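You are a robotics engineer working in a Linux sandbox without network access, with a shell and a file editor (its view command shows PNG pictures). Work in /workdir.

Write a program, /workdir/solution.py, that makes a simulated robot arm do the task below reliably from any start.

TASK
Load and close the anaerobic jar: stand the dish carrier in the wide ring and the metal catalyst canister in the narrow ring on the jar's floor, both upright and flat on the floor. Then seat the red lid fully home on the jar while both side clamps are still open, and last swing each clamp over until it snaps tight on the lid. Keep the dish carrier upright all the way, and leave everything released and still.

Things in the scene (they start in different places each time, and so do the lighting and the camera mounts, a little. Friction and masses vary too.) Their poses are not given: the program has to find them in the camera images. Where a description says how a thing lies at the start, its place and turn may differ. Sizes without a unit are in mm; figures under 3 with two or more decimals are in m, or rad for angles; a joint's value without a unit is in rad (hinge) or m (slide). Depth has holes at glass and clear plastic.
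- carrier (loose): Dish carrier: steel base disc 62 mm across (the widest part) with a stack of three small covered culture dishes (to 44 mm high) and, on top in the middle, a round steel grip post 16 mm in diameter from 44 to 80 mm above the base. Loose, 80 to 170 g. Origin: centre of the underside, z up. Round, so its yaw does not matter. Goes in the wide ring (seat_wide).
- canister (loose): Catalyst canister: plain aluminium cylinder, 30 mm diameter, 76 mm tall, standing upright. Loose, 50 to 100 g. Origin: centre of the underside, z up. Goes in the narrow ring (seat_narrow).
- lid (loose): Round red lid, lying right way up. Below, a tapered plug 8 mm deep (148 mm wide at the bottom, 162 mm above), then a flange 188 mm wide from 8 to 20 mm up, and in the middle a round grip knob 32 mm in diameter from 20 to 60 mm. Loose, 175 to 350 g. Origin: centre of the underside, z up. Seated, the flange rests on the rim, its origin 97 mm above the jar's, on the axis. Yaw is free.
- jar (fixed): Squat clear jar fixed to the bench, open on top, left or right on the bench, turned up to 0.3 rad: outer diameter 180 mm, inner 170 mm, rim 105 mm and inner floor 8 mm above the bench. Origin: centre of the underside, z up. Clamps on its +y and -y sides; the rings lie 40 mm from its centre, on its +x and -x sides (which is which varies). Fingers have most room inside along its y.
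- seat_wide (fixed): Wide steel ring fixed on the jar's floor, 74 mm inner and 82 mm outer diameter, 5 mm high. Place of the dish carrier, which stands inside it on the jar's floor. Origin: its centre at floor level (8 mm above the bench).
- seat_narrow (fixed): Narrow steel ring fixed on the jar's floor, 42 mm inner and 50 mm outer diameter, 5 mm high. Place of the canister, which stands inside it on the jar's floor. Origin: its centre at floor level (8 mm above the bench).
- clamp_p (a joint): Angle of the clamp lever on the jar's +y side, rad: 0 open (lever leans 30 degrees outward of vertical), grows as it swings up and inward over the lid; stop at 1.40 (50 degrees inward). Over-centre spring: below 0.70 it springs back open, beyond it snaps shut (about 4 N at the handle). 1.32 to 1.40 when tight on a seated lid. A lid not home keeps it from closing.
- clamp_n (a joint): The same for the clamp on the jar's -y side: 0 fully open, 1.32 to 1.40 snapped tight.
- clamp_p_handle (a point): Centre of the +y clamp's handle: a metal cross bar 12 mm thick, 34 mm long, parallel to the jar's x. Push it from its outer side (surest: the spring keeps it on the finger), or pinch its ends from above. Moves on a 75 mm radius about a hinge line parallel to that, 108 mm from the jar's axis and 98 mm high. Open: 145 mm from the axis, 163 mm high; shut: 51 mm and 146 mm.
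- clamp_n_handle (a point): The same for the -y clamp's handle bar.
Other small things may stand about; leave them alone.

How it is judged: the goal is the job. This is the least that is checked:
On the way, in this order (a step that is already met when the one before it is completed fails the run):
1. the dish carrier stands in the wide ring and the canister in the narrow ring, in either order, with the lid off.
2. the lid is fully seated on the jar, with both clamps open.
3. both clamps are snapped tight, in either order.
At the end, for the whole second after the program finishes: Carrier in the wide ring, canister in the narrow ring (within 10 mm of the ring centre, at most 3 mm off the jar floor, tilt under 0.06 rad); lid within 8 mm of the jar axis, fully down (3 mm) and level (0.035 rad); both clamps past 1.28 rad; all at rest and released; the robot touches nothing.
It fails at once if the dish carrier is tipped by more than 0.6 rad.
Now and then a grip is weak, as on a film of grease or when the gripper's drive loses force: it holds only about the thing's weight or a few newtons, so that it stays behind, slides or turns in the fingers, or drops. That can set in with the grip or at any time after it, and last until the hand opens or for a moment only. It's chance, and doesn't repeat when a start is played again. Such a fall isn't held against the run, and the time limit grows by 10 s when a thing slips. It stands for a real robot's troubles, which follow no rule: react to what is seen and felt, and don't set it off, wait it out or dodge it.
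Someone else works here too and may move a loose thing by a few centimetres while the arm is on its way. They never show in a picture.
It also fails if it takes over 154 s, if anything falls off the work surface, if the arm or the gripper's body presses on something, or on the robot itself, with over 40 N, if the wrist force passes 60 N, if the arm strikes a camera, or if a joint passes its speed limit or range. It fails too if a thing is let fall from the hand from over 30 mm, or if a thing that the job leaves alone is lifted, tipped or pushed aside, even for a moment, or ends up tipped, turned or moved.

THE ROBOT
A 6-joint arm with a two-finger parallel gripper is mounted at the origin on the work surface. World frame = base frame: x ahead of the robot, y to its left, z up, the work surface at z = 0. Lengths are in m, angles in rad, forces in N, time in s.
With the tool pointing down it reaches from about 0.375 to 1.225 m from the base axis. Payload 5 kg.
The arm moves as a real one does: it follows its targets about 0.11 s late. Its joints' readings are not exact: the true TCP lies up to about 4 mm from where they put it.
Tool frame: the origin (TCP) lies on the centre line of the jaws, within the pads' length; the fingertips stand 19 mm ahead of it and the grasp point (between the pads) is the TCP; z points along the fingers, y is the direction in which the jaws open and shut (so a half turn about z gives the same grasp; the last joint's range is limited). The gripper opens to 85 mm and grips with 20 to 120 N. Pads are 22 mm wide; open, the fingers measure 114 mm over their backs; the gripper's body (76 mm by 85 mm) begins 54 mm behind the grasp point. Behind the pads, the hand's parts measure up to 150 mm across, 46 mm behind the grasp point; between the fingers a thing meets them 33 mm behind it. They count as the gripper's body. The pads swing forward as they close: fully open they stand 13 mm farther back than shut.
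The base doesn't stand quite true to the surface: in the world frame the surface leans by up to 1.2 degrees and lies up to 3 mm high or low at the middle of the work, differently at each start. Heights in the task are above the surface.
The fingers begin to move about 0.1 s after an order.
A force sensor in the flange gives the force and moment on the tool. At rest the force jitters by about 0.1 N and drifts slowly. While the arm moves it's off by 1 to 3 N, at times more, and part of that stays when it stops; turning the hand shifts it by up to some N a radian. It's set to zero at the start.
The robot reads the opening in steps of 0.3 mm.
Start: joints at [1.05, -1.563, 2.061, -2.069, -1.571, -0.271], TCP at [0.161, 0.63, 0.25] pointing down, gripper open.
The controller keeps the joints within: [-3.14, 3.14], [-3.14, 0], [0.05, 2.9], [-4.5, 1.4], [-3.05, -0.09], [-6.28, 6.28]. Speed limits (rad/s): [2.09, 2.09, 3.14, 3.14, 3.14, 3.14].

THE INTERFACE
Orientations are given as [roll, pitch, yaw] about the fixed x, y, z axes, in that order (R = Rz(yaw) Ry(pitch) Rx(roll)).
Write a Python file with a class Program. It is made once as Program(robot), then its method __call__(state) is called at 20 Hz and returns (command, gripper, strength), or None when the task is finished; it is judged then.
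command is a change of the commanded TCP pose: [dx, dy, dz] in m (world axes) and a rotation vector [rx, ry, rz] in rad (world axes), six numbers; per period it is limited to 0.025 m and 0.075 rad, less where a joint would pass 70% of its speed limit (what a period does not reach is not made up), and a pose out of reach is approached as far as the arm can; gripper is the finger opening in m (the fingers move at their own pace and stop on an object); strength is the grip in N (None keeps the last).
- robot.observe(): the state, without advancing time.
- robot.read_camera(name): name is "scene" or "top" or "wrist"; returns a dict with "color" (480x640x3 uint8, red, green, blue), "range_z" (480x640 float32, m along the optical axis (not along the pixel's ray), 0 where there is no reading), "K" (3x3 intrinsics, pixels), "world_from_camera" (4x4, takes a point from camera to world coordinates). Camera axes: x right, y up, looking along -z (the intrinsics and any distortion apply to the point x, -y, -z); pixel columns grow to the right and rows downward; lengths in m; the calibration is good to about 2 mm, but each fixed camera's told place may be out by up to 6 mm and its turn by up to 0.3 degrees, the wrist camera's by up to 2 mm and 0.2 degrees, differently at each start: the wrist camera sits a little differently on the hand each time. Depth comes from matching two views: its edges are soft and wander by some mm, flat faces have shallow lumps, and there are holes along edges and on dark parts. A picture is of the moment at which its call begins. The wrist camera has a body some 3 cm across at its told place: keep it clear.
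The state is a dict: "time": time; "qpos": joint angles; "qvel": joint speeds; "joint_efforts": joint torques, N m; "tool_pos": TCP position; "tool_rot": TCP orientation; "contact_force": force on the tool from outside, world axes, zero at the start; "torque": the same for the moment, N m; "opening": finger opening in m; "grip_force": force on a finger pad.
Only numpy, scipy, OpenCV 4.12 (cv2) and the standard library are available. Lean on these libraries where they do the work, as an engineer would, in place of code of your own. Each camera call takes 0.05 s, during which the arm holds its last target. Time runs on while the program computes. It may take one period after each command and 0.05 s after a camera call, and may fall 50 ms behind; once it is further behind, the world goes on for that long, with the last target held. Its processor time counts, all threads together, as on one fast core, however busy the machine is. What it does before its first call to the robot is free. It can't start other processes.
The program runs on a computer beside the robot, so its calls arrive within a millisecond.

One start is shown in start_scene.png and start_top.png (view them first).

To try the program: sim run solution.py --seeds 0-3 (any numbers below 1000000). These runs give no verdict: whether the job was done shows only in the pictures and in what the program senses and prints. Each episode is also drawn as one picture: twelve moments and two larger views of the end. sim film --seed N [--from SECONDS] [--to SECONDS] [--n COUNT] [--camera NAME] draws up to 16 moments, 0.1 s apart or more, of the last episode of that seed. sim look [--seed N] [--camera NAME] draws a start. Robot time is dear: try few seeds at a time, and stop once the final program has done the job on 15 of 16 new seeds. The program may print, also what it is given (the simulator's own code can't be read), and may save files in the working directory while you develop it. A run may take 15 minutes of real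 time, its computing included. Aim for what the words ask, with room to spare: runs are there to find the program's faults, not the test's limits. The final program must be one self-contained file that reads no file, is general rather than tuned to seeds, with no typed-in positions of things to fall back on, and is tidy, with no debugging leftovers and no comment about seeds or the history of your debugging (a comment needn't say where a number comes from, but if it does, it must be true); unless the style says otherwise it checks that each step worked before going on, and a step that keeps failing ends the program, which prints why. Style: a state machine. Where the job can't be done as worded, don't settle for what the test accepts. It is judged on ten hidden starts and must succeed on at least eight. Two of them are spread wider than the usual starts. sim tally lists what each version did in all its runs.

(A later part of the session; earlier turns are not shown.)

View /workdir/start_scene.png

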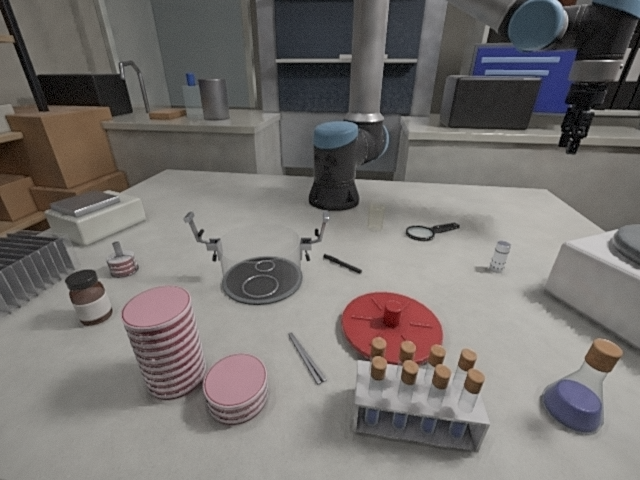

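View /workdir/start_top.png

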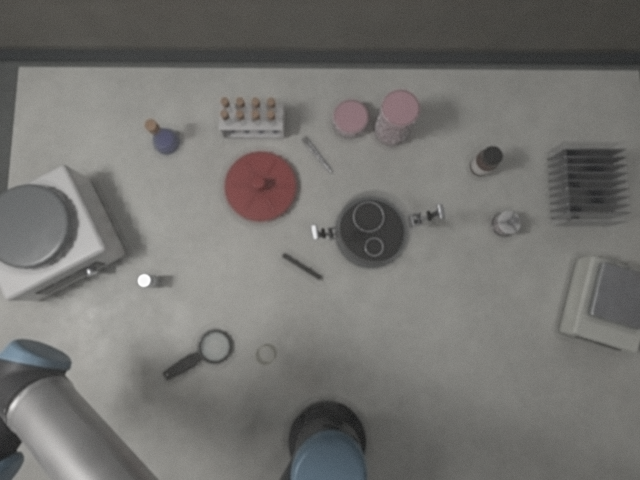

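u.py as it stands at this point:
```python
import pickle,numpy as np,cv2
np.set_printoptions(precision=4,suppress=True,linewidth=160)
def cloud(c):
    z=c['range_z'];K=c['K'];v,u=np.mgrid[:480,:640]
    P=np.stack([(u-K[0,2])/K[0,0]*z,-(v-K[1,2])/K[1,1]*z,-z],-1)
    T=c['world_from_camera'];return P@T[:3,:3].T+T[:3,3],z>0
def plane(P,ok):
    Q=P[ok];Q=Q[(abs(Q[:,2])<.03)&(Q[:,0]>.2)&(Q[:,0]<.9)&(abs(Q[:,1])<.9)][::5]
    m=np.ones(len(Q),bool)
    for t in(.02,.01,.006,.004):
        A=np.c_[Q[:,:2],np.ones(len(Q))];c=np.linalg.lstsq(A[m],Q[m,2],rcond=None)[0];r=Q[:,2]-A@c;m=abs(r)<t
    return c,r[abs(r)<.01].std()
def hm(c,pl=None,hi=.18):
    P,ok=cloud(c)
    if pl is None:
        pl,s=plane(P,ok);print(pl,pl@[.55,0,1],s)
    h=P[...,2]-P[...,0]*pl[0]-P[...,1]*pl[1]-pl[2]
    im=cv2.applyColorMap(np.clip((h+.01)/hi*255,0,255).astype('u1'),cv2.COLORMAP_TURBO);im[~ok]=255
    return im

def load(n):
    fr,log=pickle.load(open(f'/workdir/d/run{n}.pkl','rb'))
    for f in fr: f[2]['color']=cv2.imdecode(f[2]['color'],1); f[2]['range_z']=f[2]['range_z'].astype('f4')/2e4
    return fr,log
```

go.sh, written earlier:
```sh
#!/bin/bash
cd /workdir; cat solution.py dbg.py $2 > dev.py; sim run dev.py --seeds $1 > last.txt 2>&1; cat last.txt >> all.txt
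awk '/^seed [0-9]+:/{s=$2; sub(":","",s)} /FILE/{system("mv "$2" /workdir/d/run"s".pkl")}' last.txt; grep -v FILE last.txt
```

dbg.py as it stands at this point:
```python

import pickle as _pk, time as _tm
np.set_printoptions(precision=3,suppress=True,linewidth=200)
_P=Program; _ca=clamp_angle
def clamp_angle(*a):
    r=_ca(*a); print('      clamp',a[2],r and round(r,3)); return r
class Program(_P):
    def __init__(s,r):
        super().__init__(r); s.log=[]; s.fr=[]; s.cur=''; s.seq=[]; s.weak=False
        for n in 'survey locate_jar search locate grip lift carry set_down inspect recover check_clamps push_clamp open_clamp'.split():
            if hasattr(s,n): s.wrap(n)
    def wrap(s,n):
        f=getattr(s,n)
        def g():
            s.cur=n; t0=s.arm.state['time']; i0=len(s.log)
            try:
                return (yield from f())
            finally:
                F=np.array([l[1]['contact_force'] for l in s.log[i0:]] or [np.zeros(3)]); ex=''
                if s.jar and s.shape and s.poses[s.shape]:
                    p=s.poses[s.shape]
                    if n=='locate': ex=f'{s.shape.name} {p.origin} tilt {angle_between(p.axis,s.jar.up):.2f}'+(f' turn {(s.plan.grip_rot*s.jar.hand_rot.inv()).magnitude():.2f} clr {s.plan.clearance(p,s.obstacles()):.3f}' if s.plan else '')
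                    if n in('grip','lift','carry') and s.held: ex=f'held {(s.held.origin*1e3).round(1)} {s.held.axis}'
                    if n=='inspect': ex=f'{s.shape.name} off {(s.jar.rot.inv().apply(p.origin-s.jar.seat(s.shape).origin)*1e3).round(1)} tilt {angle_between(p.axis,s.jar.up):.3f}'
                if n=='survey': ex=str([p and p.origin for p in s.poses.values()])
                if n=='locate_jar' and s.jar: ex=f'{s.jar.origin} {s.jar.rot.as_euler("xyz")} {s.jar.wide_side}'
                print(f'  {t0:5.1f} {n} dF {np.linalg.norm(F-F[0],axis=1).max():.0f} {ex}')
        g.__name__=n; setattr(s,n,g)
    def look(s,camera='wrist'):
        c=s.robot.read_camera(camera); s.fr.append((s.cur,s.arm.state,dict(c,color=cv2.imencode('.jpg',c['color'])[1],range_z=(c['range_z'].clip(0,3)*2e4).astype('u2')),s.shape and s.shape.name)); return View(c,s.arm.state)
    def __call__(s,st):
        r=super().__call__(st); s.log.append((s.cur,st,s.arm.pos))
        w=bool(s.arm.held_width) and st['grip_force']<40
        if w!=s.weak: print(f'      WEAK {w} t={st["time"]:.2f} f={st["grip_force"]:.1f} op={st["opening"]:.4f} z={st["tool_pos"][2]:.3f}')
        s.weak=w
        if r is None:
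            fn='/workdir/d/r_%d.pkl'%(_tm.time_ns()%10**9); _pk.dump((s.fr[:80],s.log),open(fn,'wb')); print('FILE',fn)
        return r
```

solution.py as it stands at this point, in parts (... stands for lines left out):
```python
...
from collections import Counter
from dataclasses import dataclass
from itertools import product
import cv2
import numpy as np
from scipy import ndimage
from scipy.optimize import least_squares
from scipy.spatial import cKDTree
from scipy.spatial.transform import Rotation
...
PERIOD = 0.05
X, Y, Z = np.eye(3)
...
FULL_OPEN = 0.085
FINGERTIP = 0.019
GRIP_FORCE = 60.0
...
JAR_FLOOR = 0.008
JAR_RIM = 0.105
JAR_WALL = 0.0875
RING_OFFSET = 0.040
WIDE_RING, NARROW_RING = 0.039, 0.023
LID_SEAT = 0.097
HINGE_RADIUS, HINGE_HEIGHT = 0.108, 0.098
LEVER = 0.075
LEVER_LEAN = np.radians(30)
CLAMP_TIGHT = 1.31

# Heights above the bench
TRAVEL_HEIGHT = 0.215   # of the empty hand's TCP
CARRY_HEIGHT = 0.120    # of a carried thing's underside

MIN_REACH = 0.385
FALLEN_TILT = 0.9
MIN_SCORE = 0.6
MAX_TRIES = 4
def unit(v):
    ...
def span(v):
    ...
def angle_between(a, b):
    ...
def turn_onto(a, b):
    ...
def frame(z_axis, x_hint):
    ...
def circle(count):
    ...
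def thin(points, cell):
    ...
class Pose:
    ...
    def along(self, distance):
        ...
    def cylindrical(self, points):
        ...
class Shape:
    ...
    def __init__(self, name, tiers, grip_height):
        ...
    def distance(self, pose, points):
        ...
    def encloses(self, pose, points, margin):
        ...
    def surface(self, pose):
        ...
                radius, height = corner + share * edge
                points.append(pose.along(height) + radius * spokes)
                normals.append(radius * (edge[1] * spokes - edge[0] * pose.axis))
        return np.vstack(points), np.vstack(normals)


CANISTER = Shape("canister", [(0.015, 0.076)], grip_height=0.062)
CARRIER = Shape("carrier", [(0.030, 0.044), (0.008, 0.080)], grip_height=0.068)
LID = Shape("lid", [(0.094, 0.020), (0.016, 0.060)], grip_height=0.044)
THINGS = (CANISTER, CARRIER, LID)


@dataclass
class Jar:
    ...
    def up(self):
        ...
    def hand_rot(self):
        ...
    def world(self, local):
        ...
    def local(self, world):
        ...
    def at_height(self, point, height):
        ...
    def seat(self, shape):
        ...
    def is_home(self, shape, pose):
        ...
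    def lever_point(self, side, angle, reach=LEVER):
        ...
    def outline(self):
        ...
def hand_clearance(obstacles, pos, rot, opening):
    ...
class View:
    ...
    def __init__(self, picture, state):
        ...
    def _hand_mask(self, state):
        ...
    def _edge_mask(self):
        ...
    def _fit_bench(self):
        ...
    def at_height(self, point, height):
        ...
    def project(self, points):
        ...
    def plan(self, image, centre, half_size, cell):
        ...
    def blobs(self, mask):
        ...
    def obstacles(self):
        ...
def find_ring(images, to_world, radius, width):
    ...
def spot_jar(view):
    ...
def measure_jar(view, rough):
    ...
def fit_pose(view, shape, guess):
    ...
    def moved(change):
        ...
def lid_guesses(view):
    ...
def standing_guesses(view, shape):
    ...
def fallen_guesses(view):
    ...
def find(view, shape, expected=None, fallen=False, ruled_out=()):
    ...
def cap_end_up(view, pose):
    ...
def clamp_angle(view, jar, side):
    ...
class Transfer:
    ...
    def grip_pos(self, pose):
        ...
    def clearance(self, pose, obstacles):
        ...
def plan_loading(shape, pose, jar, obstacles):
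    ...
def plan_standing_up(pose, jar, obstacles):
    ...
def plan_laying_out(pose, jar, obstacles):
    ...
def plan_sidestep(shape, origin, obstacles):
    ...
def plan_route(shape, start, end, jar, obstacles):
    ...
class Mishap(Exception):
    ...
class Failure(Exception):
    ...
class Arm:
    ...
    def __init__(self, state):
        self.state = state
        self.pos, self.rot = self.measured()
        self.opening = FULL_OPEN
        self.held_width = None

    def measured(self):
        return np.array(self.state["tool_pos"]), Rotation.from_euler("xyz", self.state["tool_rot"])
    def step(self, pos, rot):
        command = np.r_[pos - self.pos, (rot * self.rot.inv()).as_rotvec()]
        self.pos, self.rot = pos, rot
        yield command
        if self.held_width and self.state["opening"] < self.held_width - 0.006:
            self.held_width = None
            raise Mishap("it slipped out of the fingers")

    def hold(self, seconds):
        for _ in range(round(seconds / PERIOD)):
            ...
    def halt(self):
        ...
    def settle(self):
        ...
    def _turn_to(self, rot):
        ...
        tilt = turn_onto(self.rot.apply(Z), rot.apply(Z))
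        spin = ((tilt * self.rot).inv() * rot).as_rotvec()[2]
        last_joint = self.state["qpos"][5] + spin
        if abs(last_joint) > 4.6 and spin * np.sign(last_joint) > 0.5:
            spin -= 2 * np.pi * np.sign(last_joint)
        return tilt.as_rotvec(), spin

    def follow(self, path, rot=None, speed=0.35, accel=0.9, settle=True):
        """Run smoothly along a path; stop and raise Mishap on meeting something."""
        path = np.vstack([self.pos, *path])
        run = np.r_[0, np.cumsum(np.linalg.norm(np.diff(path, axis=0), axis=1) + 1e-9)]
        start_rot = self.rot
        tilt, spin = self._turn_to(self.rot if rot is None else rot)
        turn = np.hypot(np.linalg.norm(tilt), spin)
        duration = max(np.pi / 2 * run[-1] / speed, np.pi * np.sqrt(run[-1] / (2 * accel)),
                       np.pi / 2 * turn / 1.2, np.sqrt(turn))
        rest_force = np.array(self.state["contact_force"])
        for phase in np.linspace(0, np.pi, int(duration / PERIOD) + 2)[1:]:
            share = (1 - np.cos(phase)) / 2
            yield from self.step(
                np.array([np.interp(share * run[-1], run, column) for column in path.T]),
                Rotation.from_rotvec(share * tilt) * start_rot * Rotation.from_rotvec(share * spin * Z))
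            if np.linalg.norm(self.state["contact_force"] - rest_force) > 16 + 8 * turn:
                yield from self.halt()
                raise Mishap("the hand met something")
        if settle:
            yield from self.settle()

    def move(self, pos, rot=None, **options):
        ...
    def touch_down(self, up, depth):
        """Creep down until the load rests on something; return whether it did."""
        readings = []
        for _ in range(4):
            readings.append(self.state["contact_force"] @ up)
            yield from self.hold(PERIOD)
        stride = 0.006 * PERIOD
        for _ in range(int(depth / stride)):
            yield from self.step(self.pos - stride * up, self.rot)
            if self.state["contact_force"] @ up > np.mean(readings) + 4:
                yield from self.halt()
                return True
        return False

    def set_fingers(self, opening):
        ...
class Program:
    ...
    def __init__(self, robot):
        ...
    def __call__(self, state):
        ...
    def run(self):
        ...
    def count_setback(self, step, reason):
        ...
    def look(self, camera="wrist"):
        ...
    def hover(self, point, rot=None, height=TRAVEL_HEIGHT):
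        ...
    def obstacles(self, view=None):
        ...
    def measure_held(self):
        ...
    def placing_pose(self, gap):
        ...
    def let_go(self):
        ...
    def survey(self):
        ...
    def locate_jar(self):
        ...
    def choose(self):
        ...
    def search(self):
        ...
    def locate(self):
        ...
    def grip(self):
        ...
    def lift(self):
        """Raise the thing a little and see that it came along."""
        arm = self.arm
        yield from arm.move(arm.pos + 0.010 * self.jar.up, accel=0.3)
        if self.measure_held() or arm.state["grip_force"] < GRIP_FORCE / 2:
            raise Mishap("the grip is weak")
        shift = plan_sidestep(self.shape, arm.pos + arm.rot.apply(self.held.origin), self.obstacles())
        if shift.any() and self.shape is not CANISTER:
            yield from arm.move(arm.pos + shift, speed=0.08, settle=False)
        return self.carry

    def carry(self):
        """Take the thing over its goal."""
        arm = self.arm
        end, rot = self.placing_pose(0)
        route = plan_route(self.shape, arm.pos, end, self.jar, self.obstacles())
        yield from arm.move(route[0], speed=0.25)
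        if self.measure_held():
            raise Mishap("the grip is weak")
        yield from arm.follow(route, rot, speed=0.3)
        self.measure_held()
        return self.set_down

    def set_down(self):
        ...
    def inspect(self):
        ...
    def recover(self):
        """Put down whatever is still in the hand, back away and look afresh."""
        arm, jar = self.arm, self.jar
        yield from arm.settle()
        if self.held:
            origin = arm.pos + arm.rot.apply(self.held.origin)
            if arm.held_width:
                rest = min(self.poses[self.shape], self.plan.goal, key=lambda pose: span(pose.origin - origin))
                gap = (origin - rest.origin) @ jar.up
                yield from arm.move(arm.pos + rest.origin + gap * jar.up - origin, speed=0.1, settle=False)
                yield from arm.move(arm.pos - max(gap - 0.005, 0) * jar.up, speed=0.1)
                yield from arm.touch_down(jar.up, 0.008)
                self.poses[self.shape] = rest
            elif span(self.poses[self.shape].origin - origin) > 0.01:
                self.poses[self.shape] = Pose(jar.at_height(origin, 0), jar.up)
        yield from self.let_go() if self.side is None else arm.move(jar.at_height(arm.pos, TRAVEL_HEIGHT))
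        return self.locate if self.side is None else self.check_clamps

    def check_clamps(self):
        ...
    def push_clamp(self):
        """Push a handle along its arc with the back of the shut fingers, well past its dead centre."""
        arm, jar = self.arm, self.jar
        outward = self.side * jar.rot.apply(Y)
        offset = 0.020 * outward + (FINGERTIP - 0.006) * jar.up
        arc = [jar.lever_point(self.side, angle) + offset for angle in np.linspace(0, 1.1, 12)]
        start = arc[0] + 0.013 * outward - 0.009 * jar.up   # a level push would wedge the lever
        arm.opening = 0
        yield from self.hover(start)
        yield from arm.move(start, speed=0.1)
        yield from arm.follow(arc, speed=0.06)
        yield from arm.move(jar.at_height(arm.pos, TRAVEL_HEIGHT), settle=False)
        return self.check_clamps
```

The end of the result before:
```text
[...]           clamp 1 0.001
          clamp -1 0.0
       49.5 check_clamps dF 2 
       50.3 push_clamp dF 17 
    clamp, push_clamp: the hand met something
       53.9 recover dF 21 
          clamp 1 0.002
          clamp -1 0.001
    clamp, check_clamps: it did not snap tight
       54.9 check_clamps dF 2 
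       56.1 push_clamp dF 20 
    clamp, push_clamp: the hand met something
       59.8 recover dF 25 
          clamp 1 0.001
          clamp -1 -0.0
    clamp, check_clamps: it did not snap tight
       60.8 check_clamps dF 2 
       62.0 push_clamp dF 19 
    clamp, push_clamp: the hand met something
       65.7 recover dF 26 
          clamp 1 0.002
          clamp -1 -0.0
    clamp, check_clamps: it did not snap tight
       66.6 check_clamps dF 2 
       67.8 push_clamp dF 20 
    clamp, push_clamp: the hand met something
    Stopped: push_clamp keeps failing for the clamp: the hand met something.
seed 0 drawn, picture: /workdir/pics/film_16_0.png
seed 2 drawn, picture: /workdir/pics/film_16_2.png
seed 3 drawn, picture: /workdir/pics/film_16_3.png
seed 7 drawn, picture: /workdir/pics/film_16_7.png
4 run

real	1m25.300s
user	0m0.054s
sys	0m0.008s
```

```bash
cd /workdir; cat > cl.py <<'E'
import sys
from u import *
from solution import *
for n in sys.argv[1:]:
    fr,log=load(n);f=[f for f in fr if f[0]=='locate_jar'][0];j=measure_jar(View(f[2],f[1]),f[1]['tool_pos'])
    i=[k for k,l in enumerate(log) if l[0]=='push_clamp'][0];F0=log[i][1]['contact_force'];print(n)
    for l in log[i+48:i+104:2]: print(l[0],round(l[1]['time'],2),(j.local(l[1]['tool_pos'])*1e3).round(1),j.rot.inv().apply(l[1]['contact_force']-F0).round(1),j.rot.inv().apply(l[1]['torque']-log[i][1]['torque']).round(2),round(l[1]['opening'],4))
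    im=np.zeros((700,1800,3),'u1')
    for f,col in ((f,(0,255,0)),(fr[-1],(0,128,255))):
        v=View(f[2],f[1]);P=j.local(v.points[v.valid]);P=P[(abs(P[:,0])<.012)&(abs(P[:,1])<.175)&(P[:,2]>.06)&(P[:,2]<.195)]
        im[((.2-P[:,2])*5000).astype(int),(P[:,1]*5000+900).astype(int)]=col
    im[::50]=60;im[:,::50]=60
    cv2.imwrite('a.png',im)
E
python3 cl.py 3 2
```

View /workdir/a.png

```text
3
push_clamp 60.43 [ -1.2 178.4 166.9] [-0.5 -0.1  0.4] [-0.   -0.   -0.01] 0.0
push_clamp 60.53 [ -1.2 178.4 166.9] [-0.5  0.   0.9] [ 0.   -0.01 -0.01] 0.0
push_clamp 60.63 [ -1.2 178.  167.2] [-0.1  0.6 -0.2] [ 0.01 -0.   -0.01] 0.0
push_clamp 60.73 [ -1.2 177.2 167.8] [ 0.2  0.1 -0.4] [ 0.01 -0.   -0.01] 0.0
push_clamp 60.83 [ -1.2 175.8 168.8] [-0.4  0.3  0.4] [ 0.01  0.   -0.01] 0.0
push_clamp 60.93 [ -1.2 173.8 170.1] [0.2 0.4 0.6] [ 0.01  0.   -0.01] 0.0
push_clamp 61.03 [ -1.2 171.3 171.8] [-0.   0.5 -0.7] [ 0.02  0.01 -0.01] 0.0
push_clamp 61.13 [ -1.1 168.3 173.9] [-1.   0.5  1.1] [ 0.01  0.01 -0.01] 0.0
push_clamp 61.23 [ -1.1 164.8 176.1] [-0.8  0.2  0.1] [ 0.02  0.   -0.01] 0.0
push_clamp 61.33 [ -1.1 160.9 178.3] [-0.5  4.9  2.1] [ 1.43 -0.06  0.  ] -0.0
push_clamp 61.43 [ -0.9 156.4 180.5] [-2.1  7.7  8.8] [ 2.19  0.67 -0.02] -0.0
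push_clamp 61.53 [ -0.7 151.4 182.6] [-6.4  9.8 16.6] [ 2.81  1.64 -0.06] -0.0
recover 61.63 [ -0.5 149.4 183.6] [-8.7  8.9 14.8] [ 2.28  2.33 -0.09] -0.0
recover 61.73 [ -0.7 151.2 183. ] [-5.8  7.5 10.3] [ 2.04  1.51 -0.07] -0.0
recover 61.83 [ -0.7 151.6 182.8] [-5.6  7.5  9.1] [ 1.98  1.41 -0.06] -0.0
recover 61.93 [ -0.8 151.7 183.2] [-2.8  4.2  2.1] [ 1.22  0.72 -0.04] -0.0
recover 62.03 [ -1.  151.6 186.5] [-1.3  2.2 -0.2] [ 0.72  0.14 -0.01] -0.0
recover 62.13 [ -0.7 151.8 185.8] [-1.7  7.9  8.1] [ 2.3   0.31 -0.01] -0.0
recover 62.23 [ -0.6 151.9 184.9] [-1.2  7.8  8.6] [ 2.32  0.21 -0.01] -0.0
recover 62.33 [ -0.6 151.9 184.8] [-1.   8.3  7.8] [ 2.29  0.18 -0.01] -0.0
recover 62.43 [ -1.  151.8 186.2] [ 0.8  2.6 -3. ] [ 0.72 -0.17 -0.01] -0.0
recover 62.53 [ -1.2 151.7 192.2] [-0.  -0.3 -0.7] [-0.01 -0.   -0.01] -0.0
recover 62.63 [ -1.  151.6 201.8] [-0.4  0.2 -0. ] [ 0.  0. -0.] 0.0
recover 62.73 [ -0.8 151.6 210.3] [0.  0.5 0.2] [ 0.    0.   -0.01] 0.0
recover 62.83 [ -0.8 151.6 214.2] [-0.2 -0.3  0.5] [-0.  0. -0.] 0.0
recover 62.93 [ -0.9 151.6 214.9] [ 0.   0.5 -0.3] [0.   0.01 0.  ] 0.0
check_clamps 63.03 [ -1.  151.6 215. ] [-0.7  0.3 -0.1] [ 0.04 -0.   -0.01] 0.0
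check_clamps 63.13 [ -1.3 149.5 215.3] [-0.6  1.7  0.1] [ 0.15 -0.01 -0.01] 0.006
2
push_clamp 55.9 [  0.3 178.7 166.9] [-0.1 -0.5  0.8] [-0.01  0.    0.  ] 0.0
push_clamp 56.0 [  0.3 178.3 167.2] [-0.7  0.1  0.4] [-0.    0.01 -0.  ] 0.0
push_clamp 56.1 [  0.2 177.5 167.8] [-0.3 -0.4  0.7] [ 0.  0. -0.] 0.0
push_clamp 56.2 [  0.2 176.1 168.8] [-0.   0.6  0.4] [-0.   -0.01 -0.  ] 0.0
push_clamp 56.3 [  0.2 174.1 170.1] [-0.9 -0.1 -0.6] [ 0.01  0.   -0.  ] 0.0
push_clamp 56.4 [  0.2 171.6 171.8] [-0.4 -0.5 -0.2] [ 0.02 -0.01 -0.  ] 0.0
push_clamp 56.5 [  0.2 168.6 173.9] [ 0.1  0.4 -0.4] [0.   0.01 0.  ] 0.0
push_clamp 56.6 [  0.2 165.2 176.1] [-0.2  3.2 -1.2] [ 0.87 -0.16  0.02] -0.0
push_clamp 56.7 [  0.2 161.2 178.4] [-0.3  4.1 -0.1] [ 1.03 -0.1   0.02] -0.0
push_clamp 56.8 [  0.3 156.7 180.5] [-0.4  4.   1.7] [1.24 0.1  0.01] -0.0
push_clamp 56.9 [  0.4 151.7 182.5] [-1.   6.1  2.7] [ 1.37  0.33 -0.  ] -0.0
push_clamp 57.0 [  0.4 146.4 184.2] [-1.   4.5  5.1] [1.25 0.26 0.  ] -0.0
push_clamp 57.1 [  0.5 140.7 185.4] [0.1 4.5 5.7] [1.04 0.08 0.01] -0.0
push_clamp 57.2 [  0.5 134.8 186.1] [0.  2.7 3.8] [ 0.79 -0.09  0.02] -0.0
push_clamp 57.3 [  0.5 128.8 186.3] [0.6 1.9 4. ] [ 0.54 -0.13  0.01] -0.0
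push_clamp 57.4 [  0.4 122.9 186. ] [0.5 1.3 3.4] [ 0.34 -0.1  -0.  ] -0.0
push_clamp 57.5 [  0.4 117.2 185.3] [-0.4  1.1  3. ] [ 0.16 -0.06  0.  ] -0.0
push_clamp 57.6 [  0.2 111.8 184.1] [-0.   0.5  0.6] [-0.01 -0.   -0.  ] -0.0
push_clamp 57.7 [  0.2 106.9 182.8] [-0.3  0.3  0.5] [-0.01  0.   -0.  ] 0.0
push_clamp 57.8 [  0.1 102.4 181.3] [-0.5 -0.3  1.1] [-0.03  0.    0.  ] 0.0
push_clamp 57.9 [  0.1  98.5 179.7] [-0.4 -0.8  1.2] [-0.02  0.   -0.  ] 0.0
push_clamp 58.0 [  0.1  95.2 178.2] [-0.9 -0.4  0.6] [-0.02 -0.01 -0.01] 0.0
push_clamp 58.1 [  0.1  92.5 176.8] [-0.3  0.8  0.4] [-0.02  0.01 -0.01] 0.0
push_clamp 58.2 [  0.1  90.3 175.6] [-0.5  0.  -0.1] [-0.03 -0.   -0.  ] 0.0
push_clamp 58.3 [  0.1  88.8 174.7] [-0.1  0.3  0.6] [-0.02  0.   -0.  ] 0.0
push_clamp 58.4 [  0.1  87.8 174.1] [-0.3  0.   0.6] [-0.02  0.    0.  ] 0.0
push_clamp 58.5 [  0.1  87.4 173.9] [ 0.1 -0.3  0.2] [-0.01  0.    0.  ] 0.0
push_clamp 58.6 [  0.1  87.4 173.9] [-0.3  0.3  0.6] [-0.01  0.    0.  ] 0.0
```

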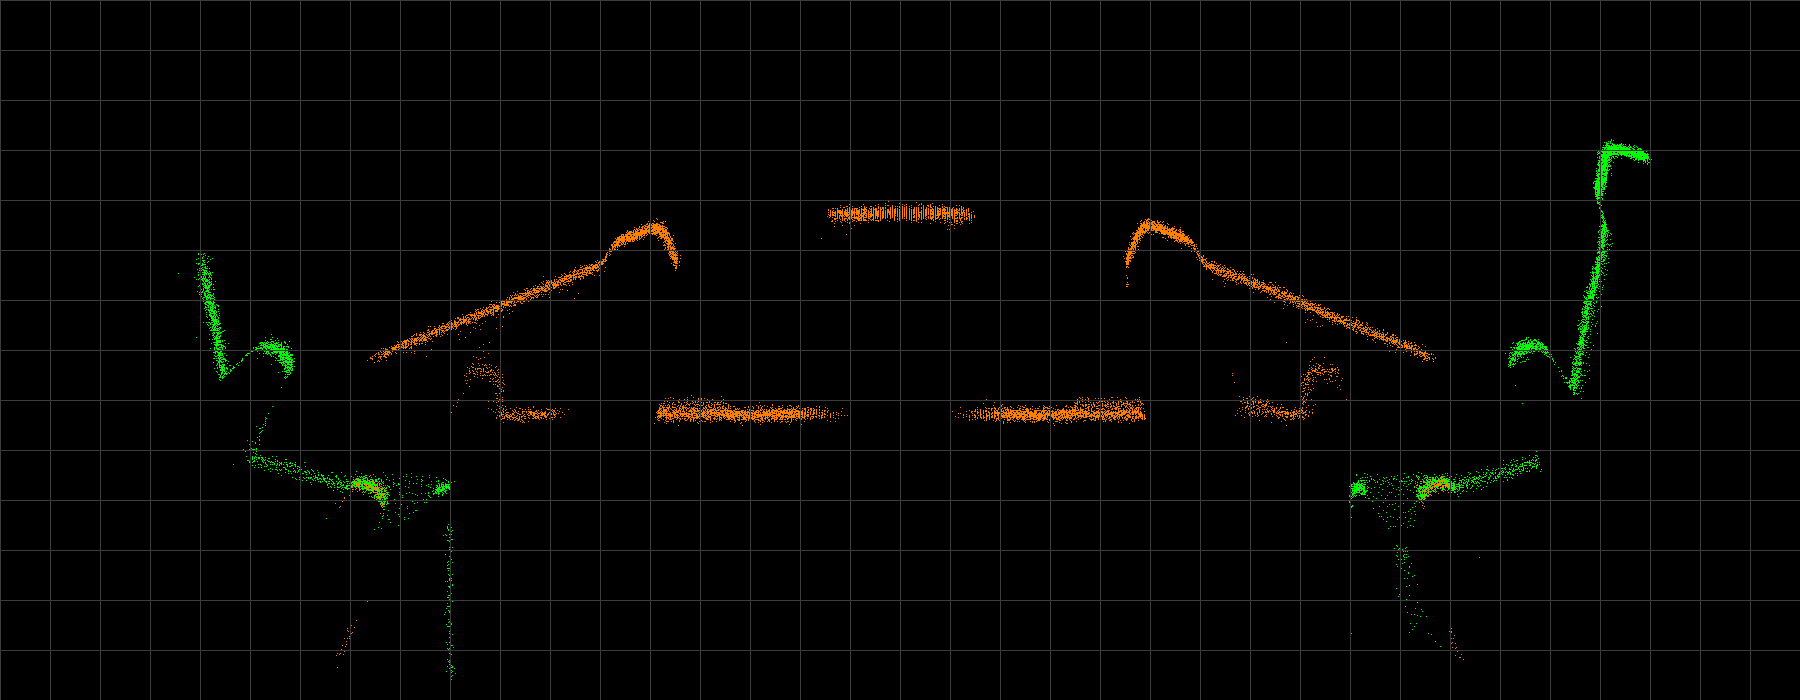

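```bash
cd /workdir; cat > w.py <<'E'
import sys
from u import *
n,a,b,k=sys.argv[1:5]
fr,log=load(n)
for l in [l for l in log if float(a)<l[1]['time']<float(b)][::int(k)]: s=l[1];print(l[0],round(s['time'],2),s['tool_pos'].round(4),round(s['grip_force'],1),round(s['opening'],4),s['contact_force'].round(1))
E
python3 w.py 2 43.8 51.5 3; python3 w.py 3 8.8 12 3; python3 w.py 3 22.8 24.8 1
```

```text
grip 43.84 [ 0.5956 -0.0504  0.042 ] 0.0 0.0601 [-3.4 -1.   0.5]
grip 43.99 [ 0.5956 -0.0504  0.042 ] 0.0 0.0394 [-3.2 -1.1  0.6]
grip 44.14 [ 0.5958 -0.0505  0.0422] 59.3 0.0307 [-3.6 -1.3  4.5]
lift 44.34 [ 0.5958 -0.0505  0.0423] 59.3 0.0307 [-2.8 -1.5  2.6]
lift 44.49 [ 0.5954 -0.0504  0.0433] 59.4 0.0307 [-3.1 -1.3 -2.1]
lift 44.64 [ 0.5954 -0.0505  0.0476] 59.4 0.0307 [-3.5 -1.5 -2.6]
lift 44.79 [ 0.5955 -0.0505  0.0512] 59.4 0.0307 [-3.3 -0.8 -2. ]
carry 44.94 [ 0.5955 -0.0505  0.0519] 39.6 0.031 [-3.9 -1.3 -2. ]
carry 45.14 [ 0.5954 -0.0505  0.0534] 31.0 0.0313 [-3.7 -1.1 -3.2]
carry 45.29 [ 0.5953 -0.0507  0.065 ] 31.0 0.0313 [-3.5  0.7 -3.6]
carry 45.44 [ 0.5955 -0.0511  0.0887] 31.0 0.0313 [-3.8 -0.7 -3. ]
carry 45.59 [ 0.5958 -0.0516  0.1208] 31.0 0.0313 [-4.5 -2.1 -3.9]
carry 45.74 [ 0.5961 -0.0522  0.156 ] 31.0 0.0313 [-3.8 -2.2 -3.8]
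carry 45.89 [ 0.5962 -0.0527  0.1884] 31.0 0.0313 [-4.2 -2.4 -2.5]
carry 46.04 [ 0.5963 -0.053   0.2128] 31.0 0.0313 [-3.9 -1.8 -1. ]
carry 46.19 [ 0.5963 -0.0532  0.225 ] 31.0 0.0313 [-3.5 -1.  -1.1]
carry 46.34 [ 0.5962 -0.0531  0.2269] 31.0 0.0313 [-3.4 -1.2 -3. ]
carry 46.54 [ 0.5964 -0.0528  0.2269] 31.0 0.0313 [-4.  -1.2 -2.9]
carry 46.69 [ 0.6022 -0.048   0.227 ] 31.0 0.0313 [-4.4 -2.3 -2.5]
carry 46.84 [ 0.6156 -0.033   0.2272] 31.0 0.0313 [-4.9 -2.4 -1.8]
carry 46.99 [ 0.6282 -0.0047  0.2277] 31.0 0.0313 [-1.  -2.8 -2.8]
carry 47.14 [0.6294 0.0344 0.2281] 31.0 0.0313 [-2.5 -0.8 -4.6]
carry 47.29 [0.6181 0.0762 0.2288] 31.0 0.0313 [-2.6 -1.3 -2.8]
carry 47.44 [0.5997 0.115  0.2294] 31.0 0.0313 [-4.4 -1.8 -1.7]
carry 47.59 [0.58   0.1472 0.23  ] 31.0 0.0313 [-5.  -2.4 -0.6]
carry 47.74 [0.5636 0.1707 0.2304] 31.0 0.0313 [-4.7 -1.9 -2.6]
carry 47.89 [0.5536 0.184  0.2306] 31.0 0.0313 [-3.6  0.1 -1.7]
carry 48.04 [0.551  0.1875 0.2307] 31.0 0.0313 [-3.  -1.4 -1.9]
set_down 48.24 [0.5509 0.1877 0.2303] 31.0 0.0313 [-3.1 -1.8 -1.7]
set_down 48.39 [0.551  0.1879 0.2232] 31.0 0.0313 [-3.  -1.  -0.6]
set_down 48.54 [0.5509 0.1882 0.2061] 31.0 0.0313 [-3.4 -1.6 -1.4]
set_down 48.69 [0.5507 0.1886 0.1858] 31.0 0.0313 [-3.2  1.2 -3. ]
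set_down 48.84 [0.5505 0.1889 0.1712] 31.0 0.0313 [-4.  -0.6 -2.8]
set_down 48.99 [0.5505 0.189  0.167 ] 31.0 0.0313 [-3.5 -0.7 -1.8]
set_down 49.19 [0.5506 0.189  0.1668] 31.0 0.0313 [-3.6 -0.8 -1.4]
set_down 49.34 [0.5507 0.1891 0.1653] 31.0 0.0313 [-3.5 -0.6 -1.6]
set_down 49.49 [0.5506 0.1891 0.1598] 31.0 0.0313 [-3.1 -1.7 -2.1]
set_down 49.64 [0.5505 0.1891 0.1529] 31.0 0.0313 [-2.8 -1.1 -1.5]
set_down 49.79 [0.5504 0.1891 0.1486] 31.0 0.0313 [-3.5 -0.8 -2.2]
set_down 49.94 [0.5504 0.1892 0.1478] 31.0 0.0313 [-3.7 -1.  -1.7]
set_down 50.09 [0.5504 0.1892 0.1478] 31.0 0.0313 [-3.1 -1.1 -1.6]
set_down 50.24 [0.5504 0.1892 0.1477] 31.0 0.0313 [-3.  -1.4 -1.3]
set_down 50.39 [0.5504 0.1892 0.1469] 31.0 0.0313 [-3.7 -0.9 -0.9]
set_down 50.54 [0.5504 0.1892 0.146 ] 31.0 0.0313 [-3.3 -1.  -1.5]
set_down 50.69 [0.5504 0.1892 0.1451] 31.0 0.0313 [-3.4 -1.  -1.7]
set_down 50.84 [0.5504 0.1892 0.1442] 31.0 0.0313 [-3.2 -1.2 -2. ]
set_down 50.99 [0.5504 0.1892 0.1433] 31.0 0.0313 [-3.2 -1.  -1.3]
set_down 51.14 [0.5505 0.1892 0.1425] 30.6 0.0313 [-4.5 -1.5  3.3]
set_down 51.29 [0.5505 0.1893 0.1424] 30.6 0.0313 [-3.4 -1.  -0.8]
set_down 51.44 [0.5505 0.1892 0.1425] 0.0 0.0471 [-3.5 -1.   0.3]
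grip 8.83 [ 0.5365 -0.3625  0.0595] 0.0 0.0373 [ 0.1 -2.9  0.4]
grip 8.98 [ 0.5366 -0.3627  0.0597] 59.5 0.0286 [ 0.7 -2.8  2.5]
lift 9.18 [ 0.5365 -0.3626  0.0596] 27.5 0.0291 [ 0.4 -2.8 -0.4]
lift 9.33 [ 0.5363 -0.3624  0.0608] 23.2 0.0294 [-0.  -3.  -1.4]
lift 9.48 [ 0.5363 -0.3625  0.0651] 23.1 0.0294 [ 0.2 -3.1 -0.8]
lift 9.63 [ 0.5363 -0.3626  0.0687] 23.1 0.0294 [ 0.1 -2.4 -1.1]
recover 9.78 [ 0.5363 -0.3626  0.0694] 23.1 0.0294 [ 0.4 -2.5 -1.5]
recover 9.98 [ 0.5363 -0.3626  0.0694] 23.1 0.0294 [ 0.4 -2.9 -1.4]
recover 10.13 [ 0.5364 -0.3628  0.0691] 23.1 0.0294 [-0.1 -2.6 -0.6]
recover 10.28 [ 0.5365 -0.3627  0.0658] 23.1 0.0294 [ 0.2 -3.3 -0.9]
recover 10.43 [ 0.5365 -0.3627  0.0646] 23.1 0.0294 [-0.  -2.4 -1.3]
recover 10.58 [ 0.5365 -0.3627  0.0645] 23.1 0.0294 [ 0.6 -2.6 -1. ]
recover 10.73 [ 0.5365 -0.3628  0.0644] 23.1 0.0294 [ 0.4 -2.7 -1.3]
recover 10.88 [ 0.5365 -0.3627  0.0636] 23.1 0.0294 [ 0.3 -2.7 -1. ]
recover 11.03 [ 0.5365 -0.3627  0.0627] 23.1 0.0294 [ 0.1 -2.5 -0.8]
recover 11.18 [ 0.5365 -0.3627  0.0618] 23.1 0.0294 [ 0.7 -2.  -0.8]
recover 11.33 [ 0.5366 -0.3627  0.0609] 23.1 0.0294 [ 0.4 -2.5 -1.1]
recover 11.48 [ 0.5366 -0.3627  0.06  ] 23.1 0.0294 [-0.3 -2.7 -1.2]
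recover 11.63 [ 0.5367 -0.3628  0.0593] 23.2 0.0294 [-0.2 -1.9  2.6]
recover 11.78 [ 0.5367 -0.3628  0.0584] 23.1 0.0294 [-0.4 -2.2  2.2]
recover 11.93 [ 0.5368 -0.3628  0.0575] 23.1 0.0294 [ 0.9 -1.9  2.2]
set_down 22.84 [ 0.4862 -0.0887  0.0749] 59.2 0.0286 [ 0.8 -2.4 -1. ]
set_down 22.89 [ 0.4862 -0.0887  0.0749] 59.2 0.0286 [ 0.4 -2.2 -0.6]
set_down 22.94 [ 0.4862 -0.0887  0.0749] 59.2 0.0286 [ 0.6 -2.3 -0.3]
set_down 22.99 [ 0.4862 -0.0887  0.0749] 59.2 0.0286 [ 0.4 -2.3 -0.6]
set_down 23.04 [ 0.4862 -0.0887  0.0749] 59.2 0.0286 [ 0.4 -2.2 -0.9]
set_down 23.09 [ 0.4862 -0.0887  0.0749] 59.2 0.0286 [ 0.6 -2.6 -0.6]
set_down 23.14 [ 0.4862 -0.0888  0.0748] 59.2 0.0286 [ 0.4 -2.5 -0.4]
set_down 23.19 [ 0.4862 -0.0888  0.0746] 59.2 0.0286 [ 0.7 -2.2 -1. ]
set_down 23.24 [ 0.4862 -0.0887  0.0743] 59.2 0.0286 [ 0.6 -2.  -0.9]
set_down 23.29 [ 0.4862 -0.0887  0.074 ] 59.2 0.0286 [ 0.5 -2.2 -0.7]
set_down 23.34 [ 0.4863 -0.0887  0.0737] 59.2 0.0286 [ 1.1 -2.7 -0.7]
set_down 23.39 [ 0.4863 -0.0887  0.0734] 59.2 0.0286 [ 1.  -2.5 -0.5]
set_down 23.44 [ 0.4863 -0.0887  0.0731] 59.2 0.0286 [ 1.  -2.3 -0.7]
set_down 23.49 [ 0.4863 -0.0887  0.0728] 59.2 0.0286 [ 0.6 -2.5 -0.6]
set_down 23.54 [ 0.4863 -0.0887  0.0725] 59.2 0.0286 [ 0.7 -2.4 -0.9]
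set_down 23.59 [ 0.4863 -0.0887  0.0722] 59.2 0.0286 [ 0.6 -2.4 -1.1]
set_down 23.64 [ 0.4863 -0.0887  0.0719] 59.2 0.0286 [ 0.7 -2.1 -0.9]
set_down 23.69 [ 0.4863 -0.0887  0.0716] 59.2 0.0286 [ 0.3 -2.7 -0.7]
set_down 23.74 [ 0.4863 -0.0887  0.0713] 59.2 0.0286 [ 0.4 -2.  -0.8]
set_down 23.79 [ 0.4863 -0.0887  0.071 ] 59.2 0.0286 [ 0.3 -2.2 -1. ]
set_down 23.84 [ 0.4863 -0.0887  0.0707] 59.2 0.0286 [ 0.3 -1.9 -0.6]
set_down 23.89 [ 0.4863 -0.0887  0.0704] 59.2 0.0286 [ 0.9 -1.8 -0.7]
set_down 23.94 [ 0.4863 -0.0887  0.0701] 59.2 0.0286 [ 0.7 -2.  -0.3]
set_down 23.99 [ 0.4863 -0.0887  0.0698] 59.2 0.0286 [ 0.3 -2.4 -0.4]
set_down 24.04 [ 0.4863 -0.0887  0.0695] 59.2 0.0286 [ 0.6 -2.3 -0.4]
set_down 24.09 [ 0.4863 -0.0887  0.0692] 59.2 0.0286 [ 0.4 -2.4 -0.6]
set_down 24.14 [ 0.4863 -0.0887  0.0689] 59.2 0.0286 [ 0.5 -2.4 -0.9]
set_down 24.19 [ 0.4863 -0.0887  0.0686] 59.2 0.0286 [ 0.5 -2.3 -0.7]
set_down 24.24 [ 0.4863 -0.0887  0.0683] 59.2 0.0286 [ 0.3 -2.  -0.4]
set_down 24.29 [ 0.4864 -0.0887  0.0681] 60.0 0.0286 [-1.5 -0.2  8.8]
set_down 24.34 [ 0.4867 -0.0888  0.0681] 60.5 0.0286 [-2.5 -0.3 12.3]
set_down 24.39 [ 0.4867 -0.0888  0.0681] 60.0 0.0286 [-0.6 -1.5  5. ]
set_down 24.44 [ 0.4866 -0.0888  0.0682] 59.4 0.0286 [-0.  -2.7  2. ]
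set_down 24.49 [ 0.4865 -0.0887  0.0681] 0.0 0.0345 [-0.  -2.2  0.5]
set_down 24.54 [ 0.4865 -0.0887  0.0681] 0.0 0.0419 [ 0.4 -2.5 -0. ]
set_down 24.59 [ 0.4865 -0.0887  0.0681] 0.0 0.0449 [ 0.4 -2.6  0.3]
set_down 24.64 [ 0.4864 -0.0887  0.0681] 0.0 0.0449 [ 0.2 -2.6  0.3]
set_down 24.69 [ 0.4864 -0.0887  0.0681] 0.0 0.0449 [ 0.3 -2.1 -0. ]
set_down 24.74 [ 0.4864 -0.0887  0.0681] 0.0 0.0449 [ 0.2 -2.6  0.1]
set_down 24.79 [ 0.4864 -0.0887  0.0681] 0.0 0.0449 [-0.1 -2.4 -0. ]
```

```bash
cd /workdir; python3 - <<'E'
s=open('solution.py').read()
def rep(a,b):
    global s
    assert s.count(a)==1,a
    s=s.replace(a,b)
a=s.index("        offset = 0.020 * outward");b=s.index("        yield from arm.move(jar.at_height(arm.pos, TRAVEL_HEIGHT), settle=False)")
s=s[:a]+'''        touch = jar.lever_point(self.side, 0) + 0.019 * outward + (FINGERTIP - 0.012) * jar.up
        # The handle's outer face rises faster than its centre; a finger that lags behind wedges it.
        arc = [touch - inward * outward + rise * jar.up for inward, rise in PUSH_ARC]
        arm.opening = 0
        yield from self.hover(arc[0])
        yield from arm.move(arc[0], speed=0.1)
        yield from arm.follow(arc, speed=0.06, give_way=jar.up)
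'''+s[b:]
rep("CLAMP_TIGHT = 1.31\n","""CLAMP_TIGHT = 1.31
PUSH_ARC = [(-0.014, -0.008), (0, 0), (0.012, 0.009), (0.024, 0.015), (0.038, 0.018),
            (0.052, 0.017), (0.064, 0.013), (0.074, 0.008)]   # (inward, up) from the first touch
""")
rep('''accel=0.9, settle=True):
        """Run smoothly along a path; stop and raise Mishap on meeting something."""''','''accel=0.9, settle=True, give_way=None):
        """Run smoothly along a path, yielding to force along give_way; raise Mishap on a collision."""''')
rep('''            if np.linalg.norm(self.state["contact_force"] - rest_force) > 16 + 8 * turn:
''','''            force = self.state["contact_force"] - rest_force
            if give_way is not None:
                path += 0.0001 * max(force @ give_way - 2, 0) * give_way
            if np.linalg.norm(force) > 16 + 8 * turn:
''')
rep("np.mean(readings) + 4","np.mean(readings) + 1.8")
rep("(0.030, 0.044)","(0.030, 0.043)")
rep('''        self.held_width = None

    def measured''','''        self.held_width = None
        self.insist_on_grip = False

    def measured''')
rep('''            raise Mishap("it slipped out of the fingers")
''','''            raise Mishap("it slipped out of the fingers")
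        if self.insist_on_grip and self.state["grip_force"] < 0.75 * GRIP_FORCE:
            raise Mishap("the grip is weak")
''')
rep('''        yield from arm.move(arm.pos + 0.010 * self.jar.up, accel=0.3)
        if self.measure_held() or arm.state["grip_force"] < GRIP_FORCE / 2:
            raise Mishap("the grip is weak")''','''        arm.insist_on_grip = True
        yield from arm.move(arm.pos + 0.010 * self.jar.up, accel=0.3)
        if self.measure_held():
            raise Mishap("it slides in the fingers")''')
rep('''            raise Mishap("the grip is weak")
        yield from arm.follow(route''','''            raise Mishap("it slides in the fingers")
        arm.insist_on_grip = False   # from here on the goal is the safest place to put it down
        yield from arm.follow(route''')
rep('''        yield from arm.settle()
        if self.held:''','''        arm.insist_on_grip = False
        yield from arm.settle()
        if self.held:''')
open('solution.py','w').write(s)
E
sed -i "s/st\['grip_force'\]<40/st['grip_force']<50/" dbg.py
cat > br.sh <<'E'
#!/bin/bash
# brief: hide uneventful lines
awk '/ dF /{ if ($4<12 && $2!="inspect" && $2!="recover" && $2!="search" && $2!="push_clamp" && $2!="locate") next } /clamp -?1 -?0\.0/{next} /FILE|drawn|printed:/{next} {sub(/\(forces.*limit\)/,""); print}' /workdir/last.txt
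E
chmod +x br.sh; ./go.sh 3,7,8,9 >/dev/null; ./br.sh; python3 cl.py 3
```

```text
seed 3: ran (78.42 s, 1.82 s of it while the program computed)
  peaks : {'wrist_N': 10.29, 'joint_speed': 0.52}; upsets: ['carrier was moved 25 mm at 2.3 s']
        4.0 locate dF 3 canister [ 0.538 -0.36  -0.002] tilt 0.01 turn 0.00 clr 0.052
       12.9 set_down dF 14 
       17.9 inspect dF 2 canister off [-0.5  1.9 -0.2] tilt 0.009
       18.6 locate dF 4 carrier [0.494 0.384 0.001] tilt 0.01 turn 0.00 clr 0.073
    carrier, carry: the grip is weak
          WEAK True t=25.46 f=33.6 op=0.0150 z=0.081
          WEAK False t=27.61 f=22.6 op=0.0152 z=0.069
       25.5 recover dF 5 
       29.0 locate dF 1 carrier [0.493 0.384 0.001] tilt 0.01 turn 0.00 clr 0.074
    carrier, lift: the grip is weak
          WEAK True t=32.61 f=36.7 op=0.0147 z=0.069
          WEAK False t=33.36 f=30.8 op=0.0150 z=0.069
       32.6 recover dF 4 
       34.7 locate dF 1 carrier [0.493 0.385 0.001] tilt 0.01 turn 0.00 clr 0.073
       48.2 inspect dF 3 carrier off [ 0.6  2.4 -0.4] tilt 0.001
       48.9 locate dF 3 lid [0.603 0.158 0.002] tilt 0.00 turn 0.00 clr 0.031
       62.6 inspect dF 2 lid off [-0.3  0.4 -0.1] tilt 0.001
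       63.8 push_clamp dF 5 
          clamp 1 1.375
       70.5 push_clamp dF 5 
          clamp 1 1.374
          clamp -1 1.382
    Done: the jar is loaded, its lid is seated and both clamps are tight.
seed 7: ran (64.61 s, 1.61 s of it while the program computed)
  peaks : {'wrist_N': 9.45, 'joint_speed': 0.53}
        4.0 locate dF 3 canister [ 0.425 -0.437 -0.006] tilt 0.02 turn 0.00 clr 0.112
       13.2 set_down dF 13 
       18.1 inspect dF 3 canister off [-0.7  2.1  0. ] tilt 0.019
       18.9 locate dF 3 carrier [0.411 0.378 0.007] tilt 0.01 turn 0.00 clr 0.084
       34.5 inspect dF 2 carrier off [ 1.   2.  -0.2] tilt 0.006
       35.2 locate dF 4 lid [0.654 0.086 0.005] tilt 0.00 turn 0.00 clr 0.022
       48.8 inspect dF 1 lid off [-0.1 -3.3  0.1] tilt 0.002
       49.9 push_clamp dF 5 
          clamp 1 1.376
       56.7 push_clamp dF 5 
          clamp 1 1.374
          clamp -1 1.381
    Done: the jar is loaded, its lid is seated and both clamps are tight.
seed 8: ran (7.16 s, 1.46 s of it while the program computed)
  peaks : {'wrist_N': 1.15, 'joint_speed': 0.38}
    canister, locate: the hand has no room to grip it
        3.1 locate dF 3 canister [ 0.474  0.424 -0.001] tilt 0.01
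    canister, locate: the hand has no room to grip it
        4.3 locate dF 1 canister [ 0.473  0.424 -0.001] tilt 0.01
    canister, locate: the hand has no room to grip it
        4.9 locate dF 1 canister [ 0.474  0.423 -0.001] tilt 0.02
    canister, locate: the hand has no room to grip it
        5.3 locate dF 1 canister [ 0.473  0.423 -0.001] tilt 0.01
    Stopped: locate keeps failing for the canister: the hand has no room to grip it.
seed 9: ran (65.97 s, 1.37 s of it while the program computed)
  peaks : {'wrist_N': 7.57, 'joint_speed': 0.5}; upsets: ['carrier was moved 22 mm at 20.8 s']
        4.0 locate dF 2 canister [ 0.388 -0.279  0.003] tilt 0.01 turn 0.00 clr 0.078
       17.0 inspect dF 2 canister off [0.  1.1 0.1] tilt 0.012
       17.7 locate dF 4 carrier [ 0.406  0.293 -0.002] tilt 0.01 turn 0.00 clr 0.113
    carrier, grip: it has moved
       21.5 recover dF 2 
       22.9 locate dF 1 carrier [ 0.387  0.28  -0.002] tilt 0.01 turn 0.00 clr 0.125
       35.9 inspect dF 2 carrier off [-0.1  1.5 -0.1] tilt 0.002
       36.6 locate dF 3 lid [ 0.599  0.173 -0.004] tilt 0.00 turn 0.00 clr 0.052
       50.2 inspect dF 2 lid off [0.2 0.8 0.4] tilt 0.001
       51.3 push_clamp dF 5 
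          clamp 1 1.371
       58.1 push_clamp dF 5 
          clamp 1 1.369
          clamp -1 1.377
    Done: the jar is loaded, its lid is seated and both clamps are tight.
4 run
3
push_clamp 66.3 [ -1.3 178.4 162. ] [-1.   0.2  0.5] [-0.01  0.   -0.  ] 0.0
push_clamp 66.4 [ -1.2 178.4 162. ] [-1.   0.2  0.6] [-0. -0. -0.] 0.0
push_clamp 66.5 [ -1.2 178.  162.1] [-0.8  0.6  0.1] [ 0.  0. -0.] 0.0
push_clamp 66.6 [ -1.2 177.1 162.7] [-0.7 -0.3  0.7] [0.01 0.01 0.  ] 0.0
push_clamp 66.7 [ -1.2 175.6 163.6] [-0.8  0.9  0.3] [ 0.02  0.01 -0.  ] 0.0
push_clamp 66.8 [ -1.2 173.4 164.8] [-0.4  0.4 -0.3] [0.01 0.   0.  ] 0.0
push_clamp 66.9 [ -1.2 170.7 166.3] [ 0.6  0.5 -0.3] [0.01 0.01 0.  ] 0.0
push_clamp 67.0 [ -1.2 167.5 168.1] [-0.3  0.3  0.1] [ 0.01 -0.    0.  ] 0.0
push_clamp 67.1 [ -1.2 164.1 170.3] [ 0.6  3.4 -2.9] [ 0.76 -0.33  0.02] -0.0
push_clamp 67.2 [ -1.2 160.3 173. ] [ 0.2  3.4 -2.8] [ 0.76 -0.11  0.01] -0.0
push_clamp 67.3 [ -1.3 156.2 176. ] [-1.   2.9 -1.8] [ 0.75 -0.02  0.  ] -0.0
push_clamp 67.4 [ -1.2 151.7 179. ] [-1.   3.2 -2. ] [0.75 0.02 0.  ] -0.0
push_clamp 67.5 [ -1.2 146.6 181.7] [-0.7  3.8 -1.5] [0.82 0.04 0.01] -0.0
push_clamp 67.6 [ -1.1 141.3 184.2] [-0.2  3.6 -1.2] [0.75 0.05 0.  ] -0.0
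push_clamp 67.7 [ -1.  135.6 185.8] [ 0.1  3.  -1.4] [ 0.66 -0.    0.01] -0.0
push_clamp 67.8 [ -1.  129.8 187.1] [-0.6  2.7 -1.6] [0.56 0.02 0.01] -0.0
push_clamp 67.9 [ -0.9 124.1 187.6] [-1.5  2.4  2.4] [0.44 0.16 0.  ] -0.0
push_clamp 68.0 [ -0.7 118.4 187.5] [-1.8  2.3  3.5] [0.27 0.07 0.  ] -0.0
push_clamp 68.1 [ -0.7 113.1 187. ] [-1.2  0.9  1.6] [ 0.1  -0.01  0.  ] -0.0
push_clamp 68.2 [ -0.7 108.3 185.7] [-0.3  1.   0.1] [-0.  0.  0.] -0.0
push_clamp 68.3 [ -0.7 104.  184.3] [-0.8  0.9  0.2] [-0.01 -0.    0.  ] 0.0
push_clamp 68.4 [ -0.7 100.3 182.9] [-0.   0.4  1.2] [-0.01 -0.    0.  ] 0.0
push_clamp 68.5 [ -0.7  97.2 181.4] [-0.4  0.   0.3] [-0.01  0.    0.01] 0.0
push_clamp 68.6 [ -0.7  94.6 180.2] [-0.9  0.2  0.4] [-0.02 -0.01  0.01] 0.0
push_clamp 68.7 [ -0.7  92.7 179.2] [-0.9  0.5 -0.2] [-0.01  0.    0.01] 0.0
push_clamp 68.8 [ -0.7  91.4 178.6] [-0.2  0.3  0.4] [-0.02 -0.01  0.  ] 0.0
push_clamp 68.9 [ -0.7  90.7 178.2] [-0.4  0.3  0.2] [-0.02  0.   -0.  ] 0.0
push_clamp 69.0 [ -0.7  90.5 178.1] [-0.2  0.1  0.6] [-0.01  0.   -0.  ] 0.0
```

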